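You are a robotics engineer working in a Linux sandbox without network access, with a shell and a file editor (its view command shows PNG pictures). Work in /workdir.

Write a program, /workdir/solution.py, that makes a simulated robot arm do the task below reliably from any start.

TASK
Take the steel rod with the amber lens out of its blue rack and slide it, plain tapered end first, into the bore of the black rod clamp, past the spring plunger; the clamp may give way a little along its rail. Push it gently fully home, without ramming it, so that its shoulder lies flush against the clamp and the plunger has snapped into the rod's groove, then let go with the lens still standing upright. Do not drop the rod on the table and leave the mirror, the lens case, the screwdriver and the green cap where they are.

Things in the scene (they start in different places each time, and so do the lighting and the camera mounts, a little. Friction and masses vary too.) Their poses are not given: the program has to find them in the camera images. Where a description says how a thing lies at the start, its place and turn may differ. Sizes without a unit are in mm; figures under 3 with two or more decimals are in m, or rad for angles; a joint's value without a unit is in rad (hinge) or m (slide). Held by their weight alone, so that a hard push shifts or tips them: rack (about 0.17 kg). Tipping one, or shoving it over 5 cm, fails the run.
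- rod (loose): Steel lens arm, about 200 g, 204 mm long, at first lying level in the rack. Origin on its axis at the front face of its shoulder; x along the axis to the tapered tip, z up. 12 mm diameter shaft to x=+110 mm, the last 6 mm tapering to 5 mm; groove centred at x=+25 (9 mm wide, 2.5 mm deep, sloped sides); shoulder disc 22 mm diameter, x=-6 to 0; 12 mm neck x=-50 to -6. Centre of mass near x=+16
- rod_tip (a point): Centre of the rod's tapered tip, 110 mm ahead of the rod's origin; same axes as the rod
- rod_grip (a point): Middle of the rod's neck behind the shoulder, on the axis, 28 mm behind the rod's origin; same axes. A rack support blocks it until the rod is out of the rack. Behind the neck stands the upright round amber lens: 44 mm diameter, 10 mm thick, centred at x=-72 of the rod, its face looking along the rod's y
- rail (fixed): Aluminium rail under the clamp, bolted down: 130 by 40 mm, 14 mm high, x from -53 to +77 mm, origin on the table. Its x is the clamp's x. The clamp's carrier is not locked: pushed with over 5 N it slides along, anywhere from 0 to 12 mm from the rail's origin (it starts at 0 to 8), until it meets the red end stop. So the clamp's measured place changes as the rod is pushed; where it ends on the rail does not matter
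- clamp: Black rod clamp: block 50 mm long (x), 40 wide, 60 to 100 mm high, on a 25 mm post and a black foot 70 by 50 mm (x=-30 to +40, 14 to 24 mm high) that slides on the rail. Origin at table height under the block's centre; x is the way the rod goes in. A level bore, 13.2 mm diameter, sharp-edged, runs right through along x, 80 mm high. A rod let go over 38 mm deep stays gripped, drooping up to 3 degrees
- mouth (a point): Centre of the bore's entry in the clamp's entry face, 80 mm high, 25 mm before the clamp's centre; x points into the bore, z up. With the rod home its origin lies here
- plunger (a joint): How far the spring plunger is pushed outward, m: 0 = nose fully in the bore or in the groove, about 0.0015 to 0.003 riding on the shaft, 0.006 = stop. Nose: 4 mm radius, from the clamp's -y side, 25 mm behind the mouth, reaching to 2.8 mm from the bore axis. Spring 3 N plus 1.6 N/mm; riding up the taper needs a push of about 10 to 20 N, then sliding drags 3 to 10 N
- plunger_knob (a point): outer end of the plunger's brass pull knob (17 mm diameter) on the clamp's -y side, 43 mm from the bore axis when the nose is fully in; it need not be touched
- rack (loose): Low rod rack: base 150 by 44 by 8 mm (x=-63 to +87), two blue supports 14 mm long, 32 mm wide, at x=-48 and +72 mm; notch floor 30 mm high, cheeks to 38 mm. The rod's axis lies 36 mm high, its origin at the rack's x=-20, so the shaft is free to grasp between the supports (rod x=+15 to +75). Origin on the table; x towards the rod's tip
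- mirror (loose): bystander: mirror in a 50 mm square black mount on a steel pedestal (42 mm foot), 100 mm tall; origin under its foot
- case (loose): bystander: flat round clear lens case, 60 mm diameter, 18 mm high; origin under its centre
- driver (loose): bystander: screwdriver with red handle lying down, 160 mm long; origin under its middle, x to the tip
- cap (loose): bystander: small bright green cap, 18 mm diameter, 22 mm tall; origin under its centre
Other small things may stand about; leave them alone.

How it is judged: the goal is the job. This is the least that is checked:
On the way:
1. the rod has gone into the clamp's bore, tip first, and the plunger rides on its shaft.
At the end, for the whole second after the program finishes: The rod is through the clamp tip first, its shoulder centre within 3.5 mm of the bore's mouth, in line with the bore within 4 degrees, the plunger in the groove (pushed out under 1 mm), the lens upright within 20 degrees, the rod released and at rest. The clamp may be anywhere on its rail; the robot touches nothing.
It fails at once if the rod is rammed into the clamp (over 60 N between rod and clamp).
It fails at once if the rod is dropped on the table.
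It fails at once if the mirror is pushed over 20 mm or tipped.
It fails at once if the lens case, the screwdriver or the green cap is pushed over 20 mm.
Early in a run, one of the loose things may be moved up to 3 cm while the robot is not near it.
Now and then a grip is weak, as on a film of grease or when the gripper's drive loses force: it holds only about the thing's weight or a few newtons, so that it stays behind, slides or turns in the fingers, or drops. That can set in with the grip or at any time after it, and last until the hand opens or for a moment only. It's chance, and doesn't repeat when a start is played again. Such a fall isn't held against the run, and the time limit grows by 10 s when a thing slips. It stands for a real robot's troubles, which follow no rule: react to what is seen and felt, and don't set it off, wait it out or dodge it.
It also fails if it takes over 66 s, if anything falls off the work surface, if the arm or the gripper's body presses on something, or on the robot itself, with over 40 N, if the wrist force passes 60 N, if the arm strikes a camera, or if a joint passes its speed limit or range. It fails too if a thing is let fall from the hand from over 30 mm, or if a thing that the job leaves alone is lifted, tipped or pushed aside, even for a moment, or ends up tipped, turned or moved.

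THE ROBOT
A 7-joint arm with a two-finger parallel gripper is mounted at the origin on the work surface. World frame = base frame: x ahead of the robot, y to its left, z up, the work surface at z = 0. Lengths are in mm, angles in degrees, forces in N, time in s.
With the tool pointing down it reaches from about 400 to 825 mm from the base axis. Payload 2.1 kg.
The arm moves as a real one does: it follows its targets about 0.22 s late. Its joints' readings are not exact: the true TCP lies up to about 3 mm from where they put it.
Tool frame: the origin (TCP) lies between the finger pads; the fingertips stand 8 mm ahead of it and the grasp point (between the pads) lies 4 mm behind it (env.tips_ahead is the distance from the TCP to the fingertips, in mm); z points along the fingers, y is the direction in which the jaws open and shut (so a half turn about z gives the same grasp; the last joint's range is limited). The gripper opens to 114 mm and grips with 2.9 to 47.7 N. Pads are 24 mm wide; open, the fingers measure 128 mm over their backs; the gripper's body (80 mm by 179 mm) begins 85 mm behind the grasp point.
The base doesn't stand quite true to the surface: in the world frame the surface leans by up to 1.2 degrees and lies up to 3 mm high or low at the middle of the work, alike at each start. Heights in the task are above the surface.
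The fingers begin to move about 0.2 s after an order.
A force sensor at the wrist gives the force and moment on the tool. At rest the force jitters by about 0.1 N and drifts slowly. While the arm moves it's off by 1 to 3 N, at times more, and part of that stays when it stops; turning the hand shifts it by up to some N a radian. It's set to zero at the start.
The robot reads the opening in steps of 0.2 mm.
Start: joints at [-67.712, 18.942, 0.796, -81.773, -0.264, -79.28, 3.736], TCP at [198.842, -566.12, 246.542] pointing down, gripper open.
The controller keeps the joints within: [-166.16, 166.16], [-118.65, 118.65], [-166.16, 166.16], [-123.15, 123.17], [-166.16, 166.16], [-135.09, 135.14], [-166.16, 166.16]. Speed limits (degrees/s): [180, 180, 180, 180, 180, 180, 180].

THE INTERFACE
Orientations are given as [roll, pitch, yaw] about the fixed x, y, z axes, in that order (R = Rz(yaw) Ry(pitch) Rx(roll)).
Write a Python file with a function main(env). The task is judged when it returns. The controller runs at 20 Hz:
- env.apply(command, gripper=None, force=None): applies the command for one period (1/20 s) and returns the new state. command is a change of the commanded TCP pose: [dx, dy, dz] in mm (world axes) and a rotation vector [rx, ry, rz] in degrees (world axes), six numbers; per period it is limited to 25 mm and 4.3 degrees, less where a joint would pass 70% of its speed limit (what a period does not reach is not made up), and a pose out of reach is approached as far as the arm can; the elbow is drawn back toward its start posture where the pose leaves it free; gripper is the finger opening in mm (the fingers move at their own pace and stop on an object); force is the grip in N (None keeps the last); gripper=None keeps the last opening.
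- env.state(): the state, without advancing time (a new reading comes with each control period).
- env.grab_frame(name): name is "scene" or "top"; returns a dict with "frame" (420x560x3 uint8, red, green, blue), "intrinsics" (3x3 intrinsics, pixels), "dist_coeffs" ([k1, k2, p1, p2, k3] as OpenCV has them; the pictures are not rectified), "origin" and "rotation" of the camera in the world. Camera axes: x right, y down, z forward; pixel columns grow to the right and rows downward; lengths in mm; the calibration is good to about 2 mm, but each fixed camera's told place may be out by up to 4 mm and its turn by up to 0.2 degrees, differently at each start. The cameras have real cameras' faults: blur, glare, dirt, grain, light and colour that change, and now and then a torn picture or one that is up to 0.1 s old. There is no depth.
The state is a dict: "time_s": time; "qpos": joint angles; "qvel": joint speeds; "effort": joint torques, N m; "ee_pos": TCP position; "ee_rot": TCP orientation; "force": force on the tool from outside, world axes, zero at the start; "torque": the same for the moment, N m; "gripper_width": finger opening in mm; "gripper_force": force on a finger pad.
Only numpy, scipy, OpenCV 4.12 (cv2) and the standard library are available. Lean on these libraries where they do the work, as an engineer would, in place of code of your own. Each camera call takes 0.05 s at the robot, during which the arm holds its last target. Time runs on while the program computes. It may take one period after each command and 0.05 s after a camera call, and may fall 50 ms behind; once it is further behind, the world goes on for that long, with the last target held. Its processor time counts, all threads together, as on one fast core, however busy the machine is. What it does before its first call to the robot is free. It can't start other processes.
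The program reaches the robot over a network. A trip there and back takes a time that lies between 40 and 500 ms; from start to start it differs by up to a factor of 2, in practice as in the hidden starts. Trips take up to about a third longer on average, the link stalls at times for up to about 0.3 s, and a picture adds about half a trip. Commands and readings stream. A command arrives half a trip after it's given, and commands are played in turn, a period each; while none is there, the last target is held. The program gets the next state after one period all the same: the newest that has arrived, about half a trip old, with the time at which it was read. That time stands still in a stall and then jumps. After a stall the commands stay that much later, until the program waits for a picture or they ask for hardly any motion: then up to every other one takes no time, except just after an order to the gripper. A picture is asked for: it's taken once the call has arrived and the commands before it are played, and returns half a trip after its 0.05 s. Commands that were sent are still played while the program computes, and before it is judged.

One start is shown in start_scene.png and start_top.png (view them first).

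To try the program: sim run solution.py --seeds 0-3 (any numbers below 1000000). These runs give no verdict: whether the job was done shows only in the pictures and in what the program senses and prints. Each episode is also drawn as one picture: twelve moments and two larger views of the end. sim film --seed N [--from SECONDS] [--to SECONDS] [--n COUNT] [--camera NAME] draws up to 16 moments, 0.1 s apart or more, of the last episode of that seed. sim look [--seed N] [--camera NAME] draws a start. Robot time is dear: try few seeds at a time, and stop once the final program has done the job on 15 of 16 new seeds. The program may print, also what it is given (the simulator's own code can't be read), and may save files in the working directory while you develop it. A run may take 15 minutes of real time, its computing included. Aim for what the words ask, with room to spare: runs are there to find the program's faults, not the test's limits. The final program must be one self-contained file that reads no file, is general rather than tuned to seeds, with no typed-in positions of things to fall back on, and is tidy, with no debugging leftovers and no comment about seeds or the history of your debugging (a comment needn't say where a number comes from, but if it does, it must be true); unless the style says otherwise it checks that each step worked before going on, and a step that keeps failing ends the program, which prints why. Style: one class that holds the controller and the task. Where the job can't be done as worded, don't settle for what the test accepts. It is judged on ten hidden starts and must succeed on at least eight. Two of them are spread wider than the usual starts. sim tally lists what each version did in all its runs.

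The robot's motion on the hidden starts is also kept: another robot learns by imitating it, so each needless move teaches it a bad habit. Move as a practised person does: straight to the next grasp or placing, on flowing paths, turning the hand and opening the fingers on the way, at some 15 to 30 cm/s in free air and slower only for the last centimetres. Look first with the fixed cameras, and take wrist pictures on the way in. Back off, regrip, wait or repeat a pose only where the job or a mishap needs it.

View /workdir/start_scene.png

View /workdir/start_top.png

```bash
cd /workdir; ls -la; sim --help; sim run --help; sim look --help; sim film --help; nproc; python3 -c "import cv2,scipy,numpy;print(cv2.__version__,scipy.__version__,numpy.__version__)"; python3 -c "import matplotlib"
```

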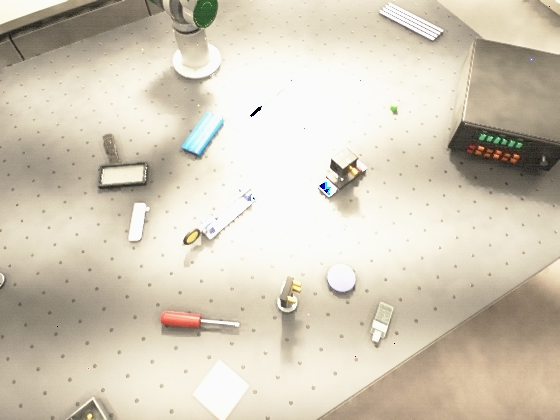

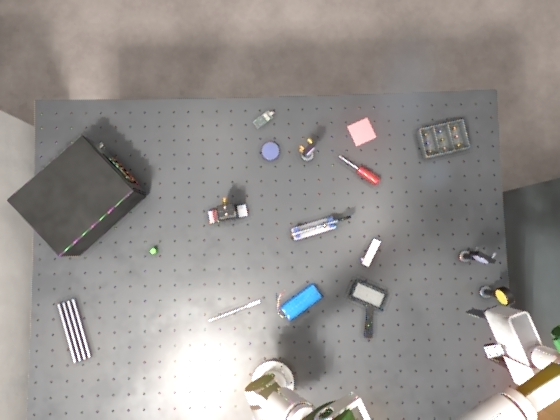

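```text
total 548
drwxr-xr-x  3 agent agent   4096 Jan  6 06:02 .
drwxr-xr-x 23 root  root    4096 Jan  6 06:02 ..
drwxr-xr-x  2 agent agent   4096 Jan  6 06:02 pics
-rw-r--r--  1 agent agent 289171 Jan  1  1970 start_scene.png
-rw-r--r--  1 agent agent 257638 Jan  1  1970 start_top.png
usage: sim [-h] {run,look,film,tally} ...

positional arguments:
  {run,look,film,tally}

options:
  -h, --help            show this help message and exit
usage: sim run [-h] [--seeds SEEDS] [--film] program

positional arguments:
  program

options:
  -h, --help     show this help message and exit
  --seeds SEEDS
  --film
usage: sim look [-h] [--seed SEED] [--camera CAMERA]

options:
  -h, --help       show this help message and exit
  --seed SEED
  --camera CAMERA
usage: sim film [-h] [--seed SEED] [--from START] [--to STOP] [--n N]
                [--camera CAMERA]

options:
  -h, --help       show this help message and exit
  --seed SEED
  --from START
  --to STOP
  --n N
  --camera CAMERA
4
4.12.0 1.16.1 2.3.5
Traceback (most recent call last):
  File "<string>", line 1, in <module>
    import matplotlib
ModuleNotFoundError: No module named 'matplotlib'
```

```bash
cd /workdir; mkdir -p data; cat > grab.py <<'E'
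import numpy as np, pickle, time, os
def main(env):
    s=env.state()
    fr=[]
    for i in range(2):
        for n in ("scene","top"):
            f=env.grab_frame(n); f['name']=n; f['t']=env.state()['time_s']; fr.append(f)
    k=len([x for x in os.listdir('data') if x.startswith('g')])
    tag='%08x'%(int(abs(fr[0]['origin'][0])*1e6)%2**32)
    pickle.dump((s,fr),open('data/g_%s.pkl'%tag,'wb'))
    print(tag,[f['t'] for f in fr], env.tips_ahead)
    np.set_printoptions(precision=3,suppress=True)
    for f in fr[:2]: print({k:np.array(v).round(3).tolist() for k,v in f.items() if k not in('frame','name')})
    print(s)
E
time sim run grab.py --seeds 0-3; ls data pics; sim tally
```

```text
seed 0: ran (1.75 s)
  peaks (forces smoothed over 0.04 s; joint_speed as a share of its limit): {'wrist_N': 0.12, 'joint_speed': 0.0}
  printed:
    3b12d640 [0.1, 0.2083, 0.325, 0.4333] 8.0
    {'intrinsics': [[430.5, 0.0, 279.588], [0.0, 430.5, 182.812], [0.0, 0.0, 1.0]], 'dist_coeffs': [0.16, -0.22, 0.0, 0.0, 0.0], 'origin': [991.09, -322.115, 904.864], 'rotation': [-146.838, -0.756, 59.37], 't': 0.1}
    {'intrinsics': [[351.312, 0.0, 279.85], [0.0, 351.312, 224.025], [0.0, 0.0, 1.0]], 'dist_coeffs': [0.043, 0.0, 0.0, 0.0, 0.0], 'origin': [452.923, -45.716, 1227.069], 'rotation': [-175.994, 0.748, -89.283], 't': 0.208}
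    {'time_s': 0.0, 'qpos': array([-67.631,  18.942,   0.997, -82.018,  -0.256, -79.276,   3.808]), 'qvel': array([ 0.009, -0.036,  0.018,  0.018,  0.521,  0.027,  0.069]), 'effort': array([  0.011, -23.496,  -0.825,  10.098,  -0.598,  -0.248,   0.018]), 'ee_pos': array([ 200.917, -563.753,  244.534]), 'ee_rot': array([-179.943,    0.237,  -70.447]), 'force': array([0., 0., 0.]), 'torque': array([-0.002, -0.001, -0.003]), 'gripper_force': 0.0, 'gripper_width': 113.55999999999999}
seed 1: ran (1.77 s)
  peaks (forces smoothed over 0.04 s; joint_speed as a share of its limit): {'wrist_N': 0.12, 'joint_speed': 0.0}
  printed:
    3a13e82a [0.1, 0.225, 0.3333, 0.45] 8.0
    {'intrinsics': [[430.5, 0.0, 279.588], [0.0, 430.5, 182.812], [0.0, 0.0, 1.0]], 'dist_coeffs': [0.16, -0.22, 0.0, 0.0, 0.0], 'origin': [974.383, -301.982, 907.514], 'rotation': [-149.368, 0.042, 57.924], 't': 0.1}
    {'intrinsics': [[351.312, 0.0, 279.85], [0.0, 351.312, 224.025], [0.0, 0.0, 1.0]], 'dist_coeffs': [0.043, 0.0, 0.0, 0.0, 0.0], 'origin': [454.708, -25.593, 1210.785], 'rotation': [-175.865, -0.805, -89.181], 't': 0.225}
    {'time_s': 0.0, 'qpos': array([-67.631,  18.942,   0.996, -82.018,  -0.256, -79.275,   3.807]), 'qvel': array([ 0.015, -0.023,  0.086,  0.049,  0.525, -0.   ,  0.08 ]), 'effort': array([  0.011, -23.493,  -0.824,  10.103,  -0.595,  -0.246,   0.018]), 'ee_pos': array([ 200.918, -563.755,  244.527]), 'ee_rot': array([-179.943,    0.237,  -70.447]), 'force': array([0., 0., 0.]), 'torque': array([ 0.003, -0.006,  0.002]), 'gripper_force': 0.0, 'gripper_width': 113.55999999999999}
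seed 2: ran (1.79 s)
  peaks (forces smoothed over 0.04 s; joint_speed as a share of its limit): {'wrist_N': 0.12, 'joint_speed': 0.0}
  printed:
    39792cab [0.1, 0.2167, 0.3417, 0.4667] 8.0
    {'intrinsics': [[430.5, 0.0, 279.588], [0.0, 430.5, 182.812], [0.0, 0.0, 1.0]], 'dist_coeffs': [0.16, -0.22, 0.0, 0.0, 0.0], 'origin': [964.243, -297.448, 901.754], 'rotation': [-147.873, -1.018, 58.173], 't': 0.1}
    {'intrinsics': [[351.312, 0.0, 279.85], [0.0, 351.312, 224.025], [0.0, 0.0, 1.0]], 'dist_coeffs': [0.043, 0.0, 0.0, 0.0, 0.0], 'origin': [450.77, -53.281, 1209.468], 'rotation': [-176.31, 2.439, -89.853], 't': 0.217}
    {'time_s': 0.0, 'qpos': array([-67.63 ,  18.942,   0.997, -82.018,  -0.256, -79.275,   3.807]), 'qvel': array([ 0.068, -0.008,  0.069, -0.009,  0.521, -0.019,  0.068]), 'effort': array([  0.011, -23.496,  -0.829,  10.098,  -0.597,  -0.247,   0.014]), 'ee_pos': array([ 200.925, -563.758,  244.53 ]), 'ee_rot': array([-179.943,    0.236,  -70.446]), 'force': array([0., 0., 0.]), 'torque': array([ 0.001,  0.003, -0.002]), 'gripper_force': 0.0, 'gripper_width': 113.55999999999999}
seed 3: ran (1.74 s)
  peaks (forces smoothed over 0.04 s; joint_speed as a share of its limit): {'wrist_N': 0.12, 'joint_speed': 0.0}
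  printed:
    3a72c6ec [0.0917, 0.2083, 0.3167, 0.425] 8.0
    {'intrinsics': [[430.5, 0.0, 279.588], [0.0, 430.5, 182.812], [0.0, 0.0, 1.0]], 'dist_coeffs': [0.16, -0.22, 0.0, 0.0, 0.0], 'origin': [980.601, -298.116, 902.235], 'rotation': [-147.784, -0.402, 60.027], 't': 0.092}
    {'intrinsics': [[351.312, 0.0, 279.85], [0.0, 351.312, 224.025], [0.0, 0.0, 1.0]], 'dist_coeffs': [0.043, 0.0, 0.0, 0.0, 0.0], 'origin': [480.005, -57.33, 1242.668], 'rotation': [-178.306, 1.092, -89.15], 't': 0.208}
    {'time_s': 0.0, 'qpos': array([-67.631,  18.942,   0.996, -82.018,  -0.255, -79.275,   3.807]), 'qvel': array([ 0.049, -0.001,  0.04 , -0.   ,  0.503, -0.049,  0.064]), 'effort': array([  0.015, -23.494,  -0.827,  10.095,  -0.597,  -0.245,   0.019]), 'ee_pos': array([ 200.921, -563.755,  244.53 ]), 'ee_rot': array([-179.943,    0.237,  -70.447]), 'force': array([0., 0., 0.]), 'torque': array([-0.002, -0.002, -0.004]), 'gripper_force': 0.0, 'gripper_width': 113.55999999999999}
4 run
data:
g_39792cab.pkl
g_3a13e82a.pkl
g_3a72c6ec.pkl
g_3b12d640.pkl

pics:
version 1, grab.py: 4 runs, on seeds 0-3; peak wrist force 0 N, highest fall 0 mm, largest shift of a thing to be left alone 0 mm
The program as it stands hasn't run.

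real	0m53.903s
user	0m0.038s
sys	0m0.023s
```

```bash
cd /workdir; ls -la data pics; cat > v.py <<'E'
import pickle,glob,cv2,numpy as np,os
fs=sorted(glob.glob('data/g_*'),key=os.path.getmtime)
rows=[]
for f in fs[:4]:
    s,fr=pickle.load(open(f,'rb'))
    rows.append(np.hstack([x['frame'][...,::-1] for x in fr[:3]]))
cv2.imwrite('o.png',np.vstack(rows))
E
python3 v.py
```

View /workdir/o.png

```text
data:
total 11048
drwxr-xr-x 2 agent agent    4096 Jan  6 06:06 .
drwxr-xr-x 4 agent agent    4096 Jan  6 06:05 ..
-rw-r--r-- 1 agent agent 2824662 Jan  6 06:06 g_39792cab.pkl
-rw-r--r-- 1 agent agent 2824662 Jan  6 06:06 g_3a13e82a.pkl
-rw-r--r-- 1 agent agent 2824662 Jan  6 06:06 g_3a72c6ec.pkl
-rw-r--r-- 1 agent agent 2824662 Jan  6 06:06 g_3b12d640.pkl

pics:
total 8
drwxr-xr-x 2 agent agent 4096 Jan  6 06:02 .
drwxr-xr-x 4 agent agent 4096 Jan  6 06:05 ..
```

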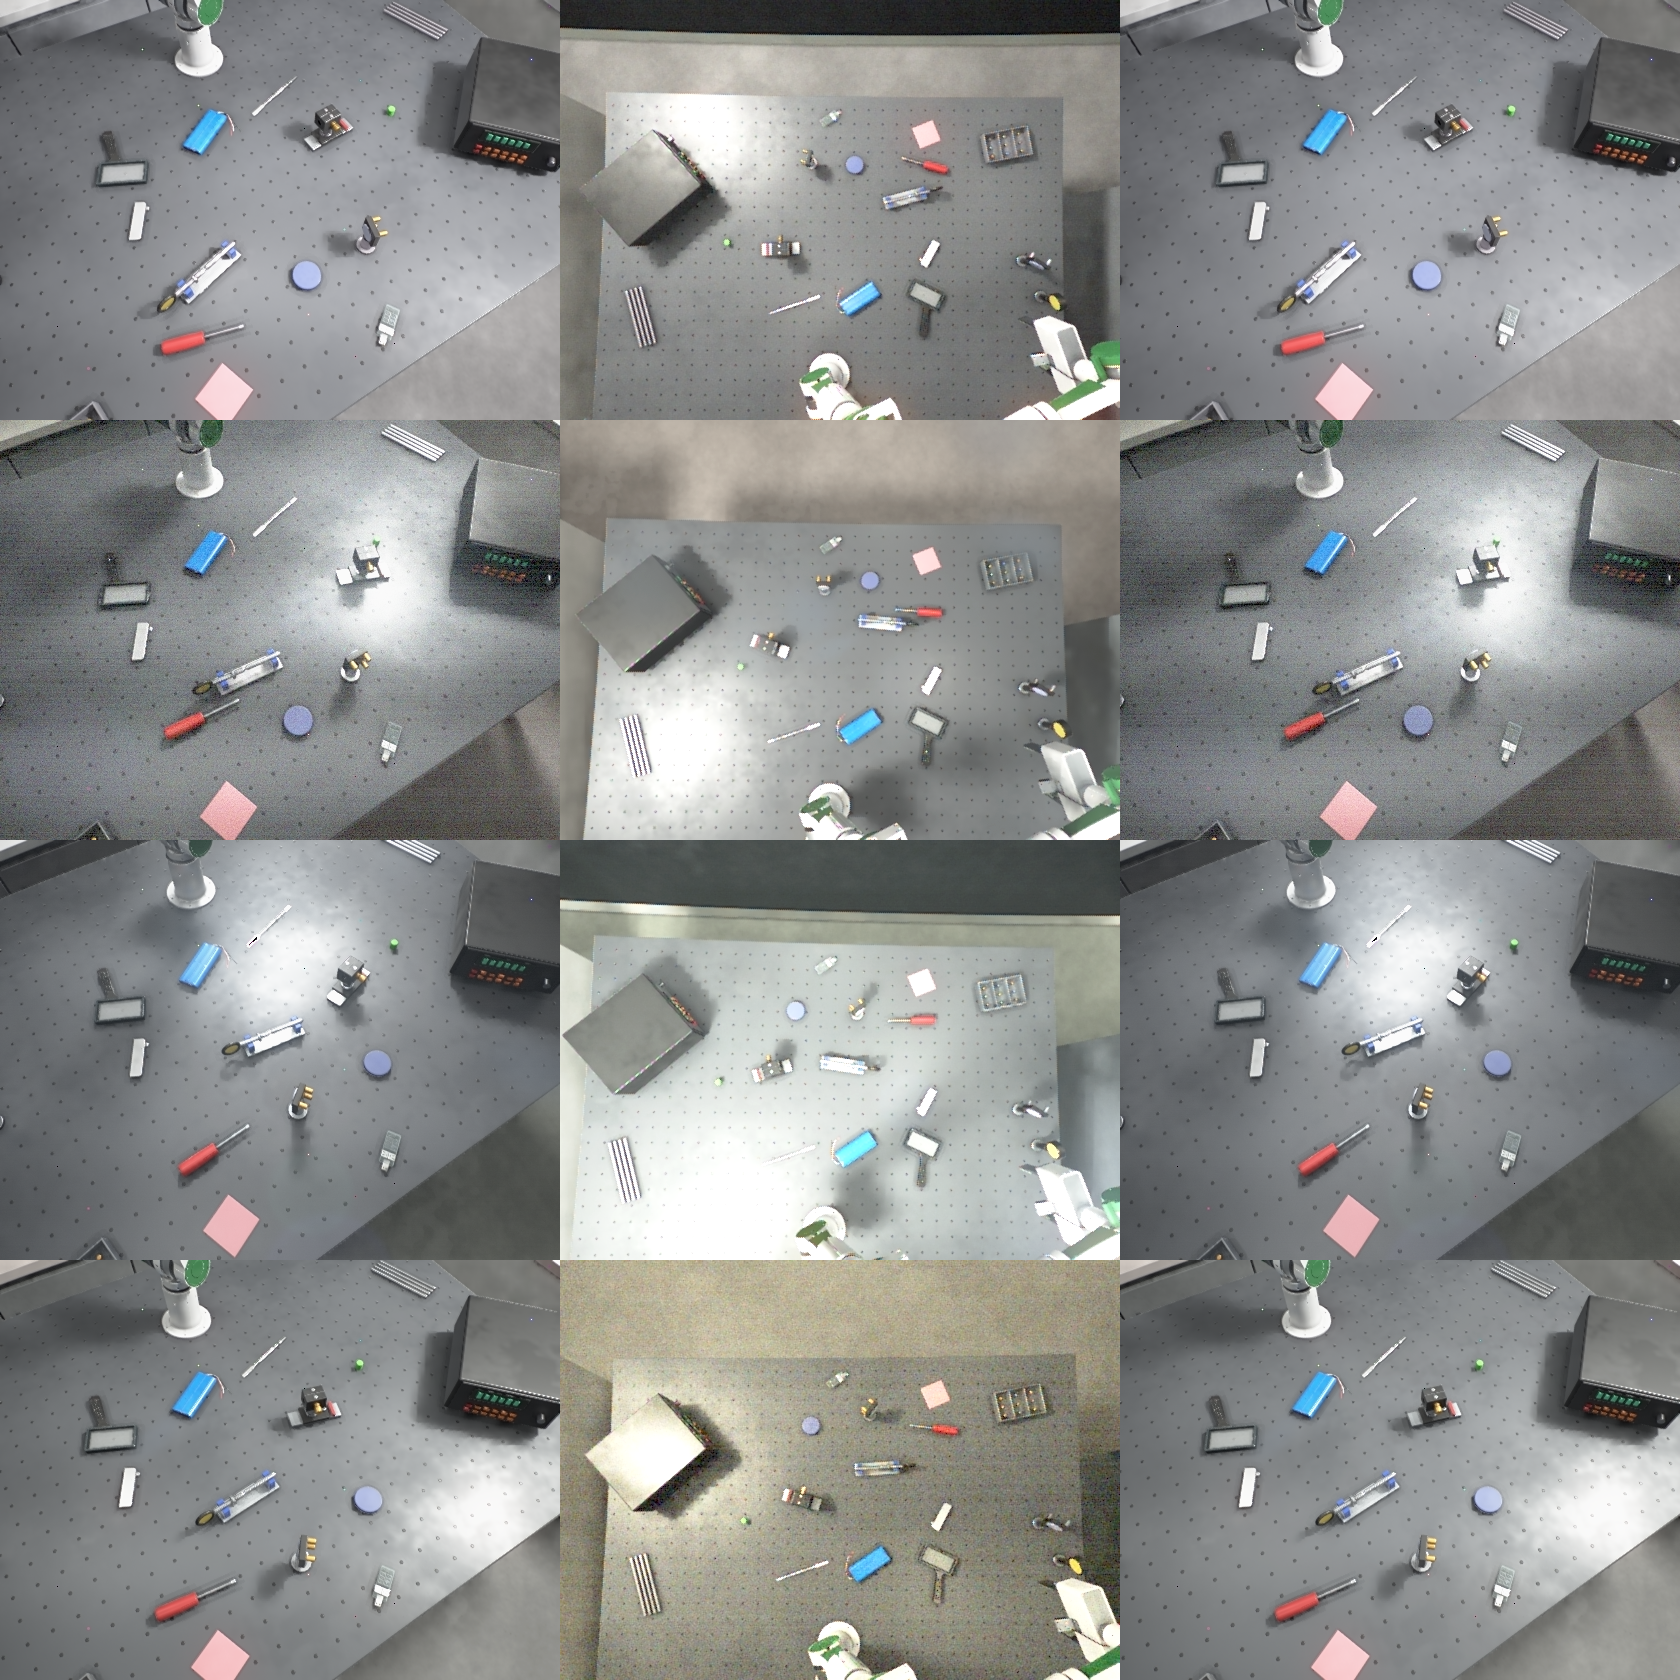

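```bash
cd /workdir; cat > v.py <<'E'
import pickle,glob,cv2,numpy as np,os
fs=sorted(glob.glob('data/g_*'),key=os.path.getmtime)
C=[[(200,275),(350,198),(328,128),(220,248)],[(238,253),(326,203),(363,147),(210,225)],[(265,198),(288,224),(349,141),(212,229)],[(238,238),(322,208),(315,148),(243,238)]]
rows=[]
for f,c in zip(fs[:4],C):
    s,fr=pickle.load(open(f,'rb'))
    r=[]
    for k,(u,v) in enumerate(c):
        h=[52,36,36,26][k]
        im=fr[k%2]['frame'][v-h:v+h,u-h:u+h,::-1]
        r.append(cv2.resize(im,(480,480),interpolation=cv2.INTER_CUBIC))
    rows.append(np.hstack(r))
cv2.imwrite('o.png',np.vstack(rows))
E
python3 v.py; sim look --seed 4; ls pics
```

View /workdir/o.png

```text
picture: /workdir/pics/look_1.png
look_1.png
```

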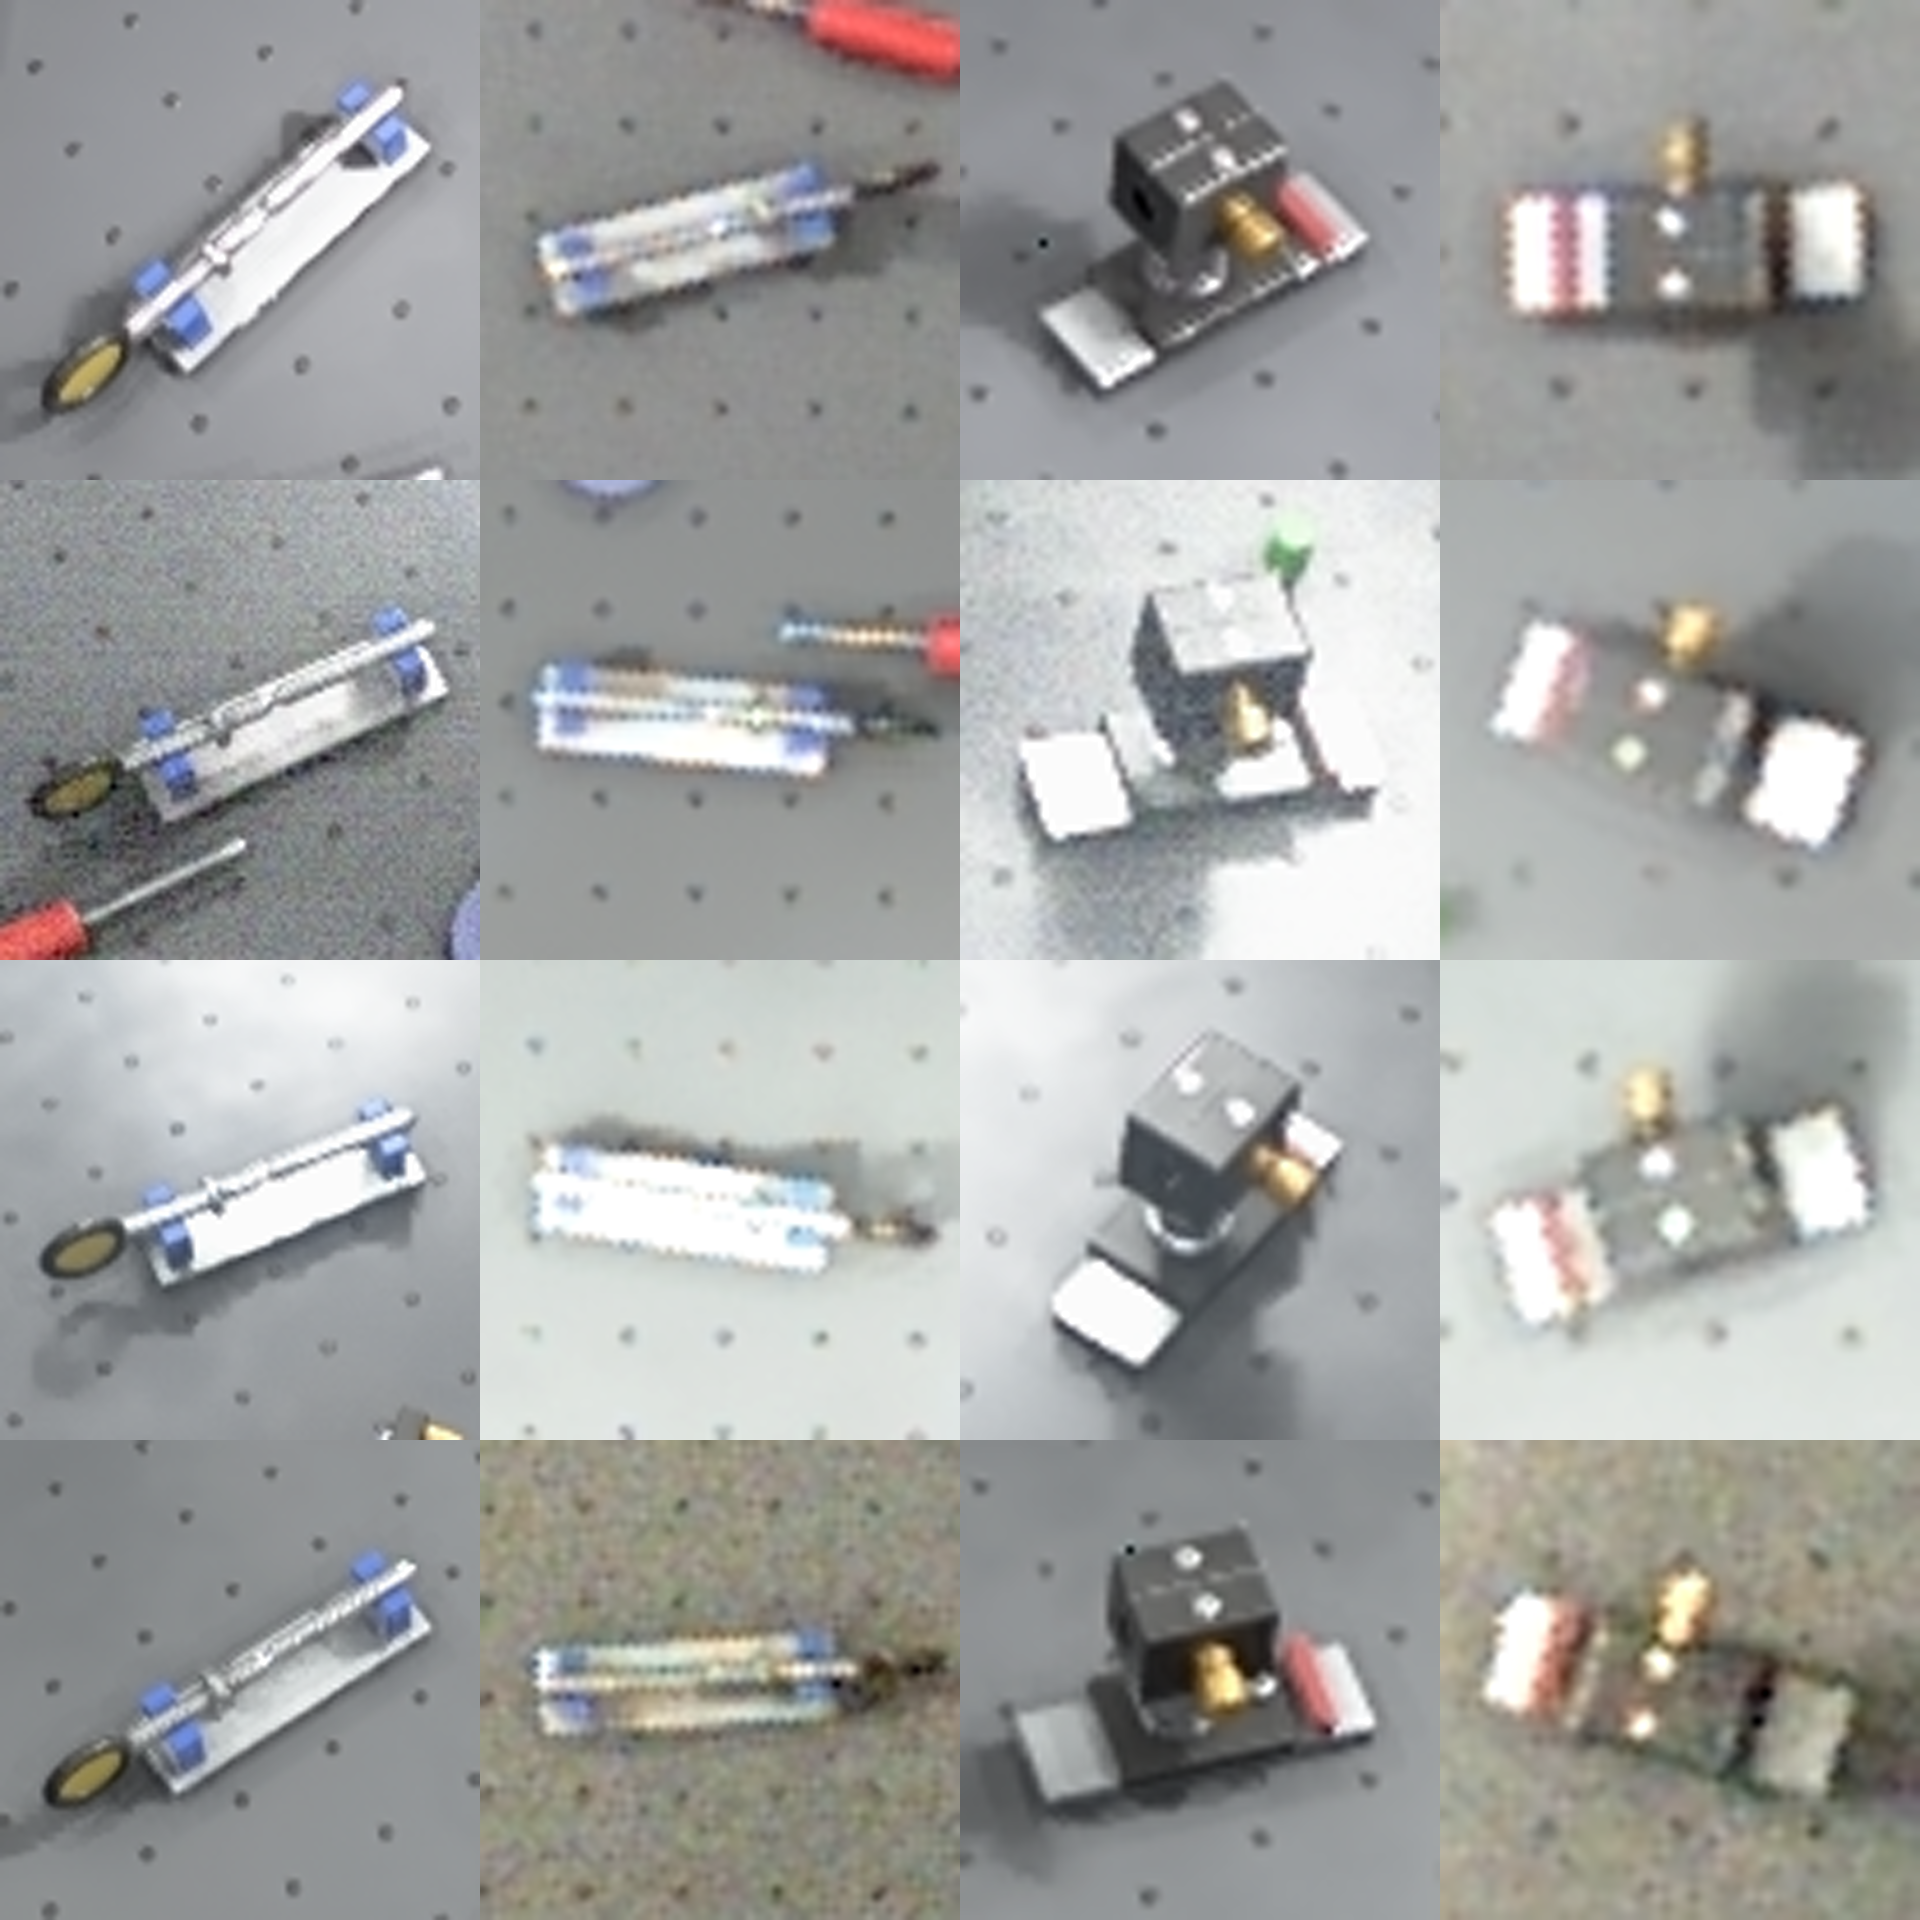

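View /workdir/pics/look_1.png

```bash
cd /workdir; sed -i '/for f in fr\[:2\]/d;/print(s)/d' grab.py; sim run grab.py --seeds 4-15 | grep -v -e peaks -e printed
cat > g.py <<'E'
import pickle,glob,cv2,numpy as np,os
from scipy.spatial.transform import Rotation as Rot
fs=sorted(glob.glob('data/g_*'),key=os.path.getmtime)
s,fr=pickle.load(open(fs[0],'rb'))
out=[]
for f in fr[:2]:
    R=Rot.from_euler('xyz',f['rotation'],degrees=True).as_matrix();o=np.array(f['origin'])
    X,Y=np.meshgrid(np.arange(0,1000,1.),np.arange(700,-700,-1.))
    P=(np.stack([X,Y,0*X],-1)-o)@R
    p=P[...,:2]/P[...,2:];r2=(p**2).sum(-1,keepdims=True);k=f['dist_coeffs'];K=np.array(f['intrinsics'])
    uv=(p*(1+k[0]*r2+k[1]*r2*r2)*K[0,0]+K[:2,2]).astype('f4')
    im=cv2.remap(f['frame'][...,::-1].copy(),uv,None,cv2.INTER_CUBIC)
    for x in range(0,1000,100):
        for y in range(0,1400,100): cv2.circle(im,(x,y),2,(0,0,255),-1)
    out.append(im)
cv2.imwrite('o.png',np.hstack(out))
E
python3 g.py
```

View /workdir/o.png

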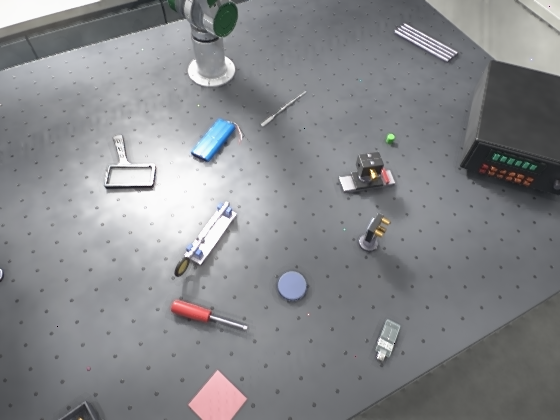

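```text
seed 4: ran (2.18 s, 0.29 s of it while the program computed)
    3bdc47c1 [0.4083, 0.55, 0.7, 0.85] 8.0
seed 5: ran (1.77 s)
    3bbde9ae [0.0917, 0.2167, 0.3333, 0.45] 8.0
seed 6: ran (1.87 s, 0.13 s of it while the program computed)
    3b2b4233 [0.225, 0.3333, 0.45, 0.5583] 8.0
seed 7: ran (1.79 s)
    399ef2ff [0.1, 0.2167, 0.3417, 0.4667] 8.0
seed 8: ran (1.79 s, 0.05 s of it while the program computed)
    3af7ec66 [0.0917, 0.2583, 0.3667, 0.475] 8.0
seed 9: ran (1.88 s, 0.13 s of it while the program computed)
    396e746a [0.2333, 0.3417, 0.4583, 0.5667] 8.0
seed 10: ran (1.74 s)
    3bb6d8a6 [0.0917, 0.2083, 0.3167, 0.425] 8.0
seed 11: ran (1.74 s)
    3a047d90 [0.0917, 0.2083, 0.3167, 0.425] 8.0
seed 12: ran (1.83 s)
    3bd29c02 [0.1083, 0.2417, 0.375, 0.5083] 8.0
seed 13: ran (1.74 s)
    397c7334 [0.0917, 0.2083, 0.3167, 0.425] 8.0
seed 14: ran (1.8 s)
    39950135 [0.1, 0.225, 0.35, 0.475] 8.0
seed 15: ran (1.82 s)
    3a03548f [0.1083, 0.2417, 0.3667, 0.5] 8.0
12 run
```

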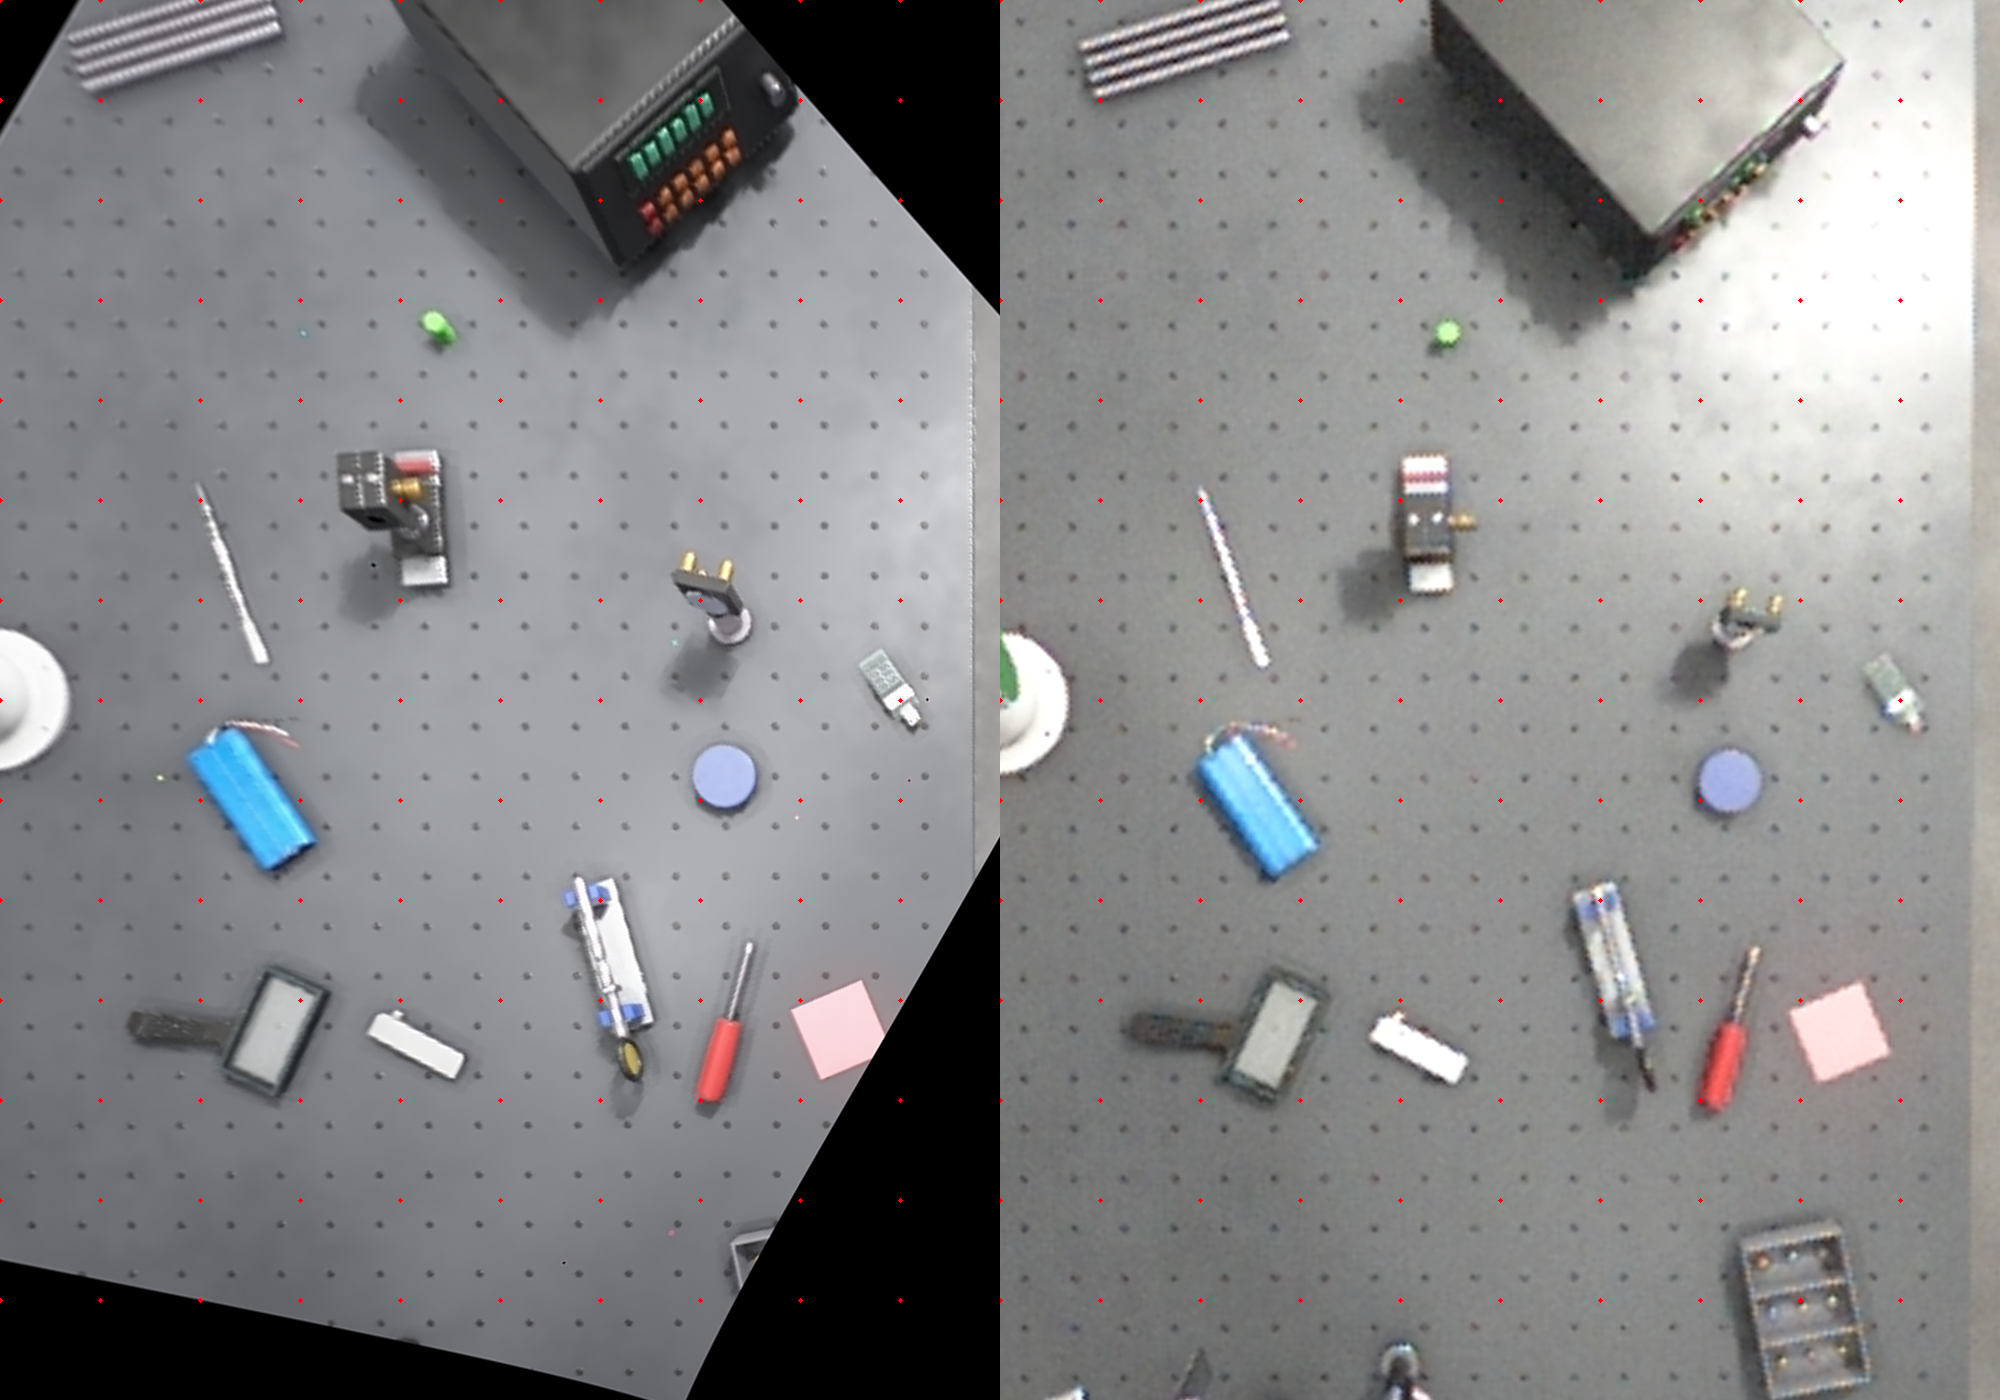

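```bash
cd /workdir; cat > g.py <<'E'
import pickle,glob,cv2,numpy as np,os
from scipy.spatial.transform import Rotation as Rot
from scipy.optimize import least_squares
np.set_printoptions(precision=2,suppress=True,linewidth=160)
fs=sorted(glob.glob('data/g_*'),key=os.path.getmtime)
def holes(im):
    g=np.log(cv2.cvtColor(im,cv2.COLOR_RGB2GRAY).astype('f4')+20)
    g=cv2.GaussianBlur(g,(0,0),1.1)
    xx=cv2.Sobel(g,-1,2,0);yy=cv2.Sobel(g,-1,0,2);xy=cv2.Sobel(g,-1,1,1)
    d=(xx+yy)/2-np.sqrt(((xx-yy)/2)**2+xy**2)
    m=(d==cv2.dilate(d,np.ones((7,7))))&(d>0.03);m[:3]=m[-3:]=0;m[:,:3]=m[:,-3:]=0
    v,u=np.nonzero(m);L=xx+yy
    du=(L[v,u+1]-L[v,u-1])/(2*(2*L[v,u]-L[v,u+1]-L[v,u-1]));dv=(L[v+1,u]-L[v-1,u])/(2*(2*L[v,u]-L[v+1,u]-L[v-1,u]))
    ok=(abs(du)<1)&(abs(dv)<1)
    return np.c_[u+du,v+dv][ok]
A={0:[],1:[]};D={0:[],1:[]}
for fn in fs:
  s,fr=pickle.load(open(fn,'rb'))
  for c,f in enumerate(fr[:2]):
    R=Rot.from_euler('xyz',f['rotation'],degrees=True).as_matrix();o=np.array(f['origin']);K=np.array(f['intrinsics']);k=np.array(f['dist_coeffs'])
    uv=holes(f['frame']);n=np.c_[cv2.undistortPoints(uv[:,None],K,k)[:,0],np.ones(len(uv))]
    R2,o2=R,o
    for it,tol in enumerate((7,4,2.5,2)):
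        r=n@R2.T;P=(o2-r*o2[2]/r[:,2:])[:,:2]
        ins=(P[:,0]>100)&(P[:,0]<950)&(abs(P[:,1])<600)
        ph=np.angle(np.exp(2j*np.pi*(P[ins]-25)/50).sum(0))*50/2/np.pi if it==0 else 0
        G=np.round((P-25-ph)/50)*50+25
        ok=ins&(np.linalg.norm(P-ph-G,axis=1)<tol)
        G3=np.c_[G,0*G[:,0]][ok]
        _,rv,tv=cv2.solvePnP(G3,uv[ok],K,k,cv2.Rodrigues(R2.T)[0],(-R2.T@o2)[:,None].copy(),True)
        R2=cv2.Rodrigues(rv)[0].T;o2=-R2@tv[:,0]
    e=cv2.projectPoints(G3,rv,tv,K,k)[0][:,0]-uv[ok]
    Rt=R@R2.T;m=np.array([525,0,0.]);t=Rt@(m-o2)+o-m
    a=np.r_[t,Rot.from_matrix(Rt).as_rotvec(degrees=True)];A[c].append(a);D[c].append((G3.astype('f4'),uv[ok].astype('f4'),K,k))
    print(c,ok.sum(),e.std().round(2),a,end='   ' if c==0 else '\n')
for c in A:
    print(np.mean(A[c],0),np.std(A[c],0))
    r=cv2.calibrateCamera([d[0] for d in D[c]],[d[1] for d in D[c]],(560,420),D[c][0][2].copy(),D[c][0][3].copy(),flags=cv2.CALIB_USE_INTRINSIC_GUESS|cv2.CALIB_FIX_K3|cv2.CALIB_ZERO_TANGENT_DIST|cv2.CALIB_FIX_ASPECT_RATIO)
    print(r[0],r[1].ravel(),r[2].round(3).tolist())
E
python3 g.py; cat > v.py <<'E'
import pickle,glob,cv2,numpy as np,os
fs=sorted(glob.glob('data/g_*'),key=os.path.getmtime)
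t=[]
for f in fs[4:]:
    s,fr=pickle.load(open(f,'rb'))
    t.append(np.hstack([fr[0]['frame'][80:380,100:450,::-1],fr[1]['frame'][60:360,130:430,::-1]]))
cv2.imwrite('o.png',np.vstack([np.hstack(t[i:i+3]) for i in range(0,12,3)]))
E
python3 v.py
```

View /workdir/o.png

```text
0 339 0.12 [-0.95 -0.99 -1.4   0.62  0.07  0.07]   1 353 0.13 [-0.99 -3.05  3.02  0.47  0.25  0.01]
0 309 0.26 [ 1.12 -1.67  4.09  0.82  0.1  -0.04]   1 348 0.15 [-0.44 -0.39  2.51  0.68  0.27 -0.15]
0 331 0.14 [ 3.59 -0.16 -1.75  0.7  -0.02  0.03]   1 346 0.15 [-1.4   3.85 -2.59  0.93  0.21  0.03]
0 333 0.14 [-3.89  0.93  1.2   0.81  0.22 -0.02]   1 336 0.2 [ 0.97  0.34  2.27  0.73  0.21 -0.06]
0 327 0.17 [-2.65  0.    3.27  0.61  0.24  0.  ]   1 346 0.15 [-1.18  1.09 -2.77  0.76  0.2  -0.11]
0 310 0.28 [ 0.56 -2.83  1.23  0.57  0.13  0.15]   1 313 0.12 [ 0.06 -0.28 -1.77  0.7   0.21 -0.16]
0 336 0.14 [-1.83  0.43  0.93  0.72  0.19 -0.09]   1 357 0.12 [-1.7  -1.84 -0.47  0.65  0.14  0.11]
0 321 0.21 [ 0.2  -2.22  2.74  0.67  0.01  0.19]   1 314 0.22 [ 0.29 -0.75  0.62  0.6   0.15  0.12]
0 328 0.22 [ 4.84 -2.37 -1.98  0.48 -0.02 -0.01]   1 353 0.15 [-1.38 -2.27  2.34  0.6   0.23 -0.05]
0 321 0.19 [-1.92  1.03  1.9   0.84  0.07 -0.03]   1 214 0.23 [ 3.23  2.65  0.94  0.79  0.34 -0.1 ]
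0 335 0.18 [ 2.54  2.15  1.38  0.77 -0.01 -0.12]   1 354 0.16 [-3.04  1.67 -0.06  0.92  0.37 -0.01]
0 327 0.19 [-2.56 -3.23 -1.2   0.6   0.27  0.19]   1 174 0.14 [-4.32  0.79 -0.83  0.78  0.41  0.01]
0 336 0.14 [ 1.77 -0.48 -3.53  0.6  -0.03 -0.06]   1 354 0.15 [-0.83  4.42 -0.54  0.81  0.16 -0.01]
0 325 0.19 [-2.56 -1.74 -1.3   0.57  0.05 -0.1 ]   1 305 0.22 [ 3.02  3.4   2.71  0.74  0.01 -0.05]
0 340 0.13 [-1.71  2.03 -2.16  0.82  0.12 -0.14]   1 355 0.13 [-0.87 -0.13  2.35  0.75  0.3   0.06]
0 24 0.36 [-4.14 -9.86  1.39  0.26 -0.22 -0.15]   1 337 0.12 [-0.27  3.45  1.05  0.68  0.17  0.14]
[-0.48 -1.19  0.3   0.65  0.07 -0.01] [2.59 2.76 2.15 0.15 0.12 0.11]
0.2616254343924658 [433.59   0.   279.78   0.   433.59 181.     0.     0.     1.  ] [0.159, -0.22, 0.0, 0.0, 0.0]
[-0.55  0.81  0.55  0.72  0.23 -0.01] [1.84 2.2  1.86 0.11 0.1  0.09]
0.2248793913872029 [386.72   0.   279.79   0.   386.72 220.92   0.     0.     1.  ] [0.054, -0.012, 0.0, 0.0, 0.0]
```

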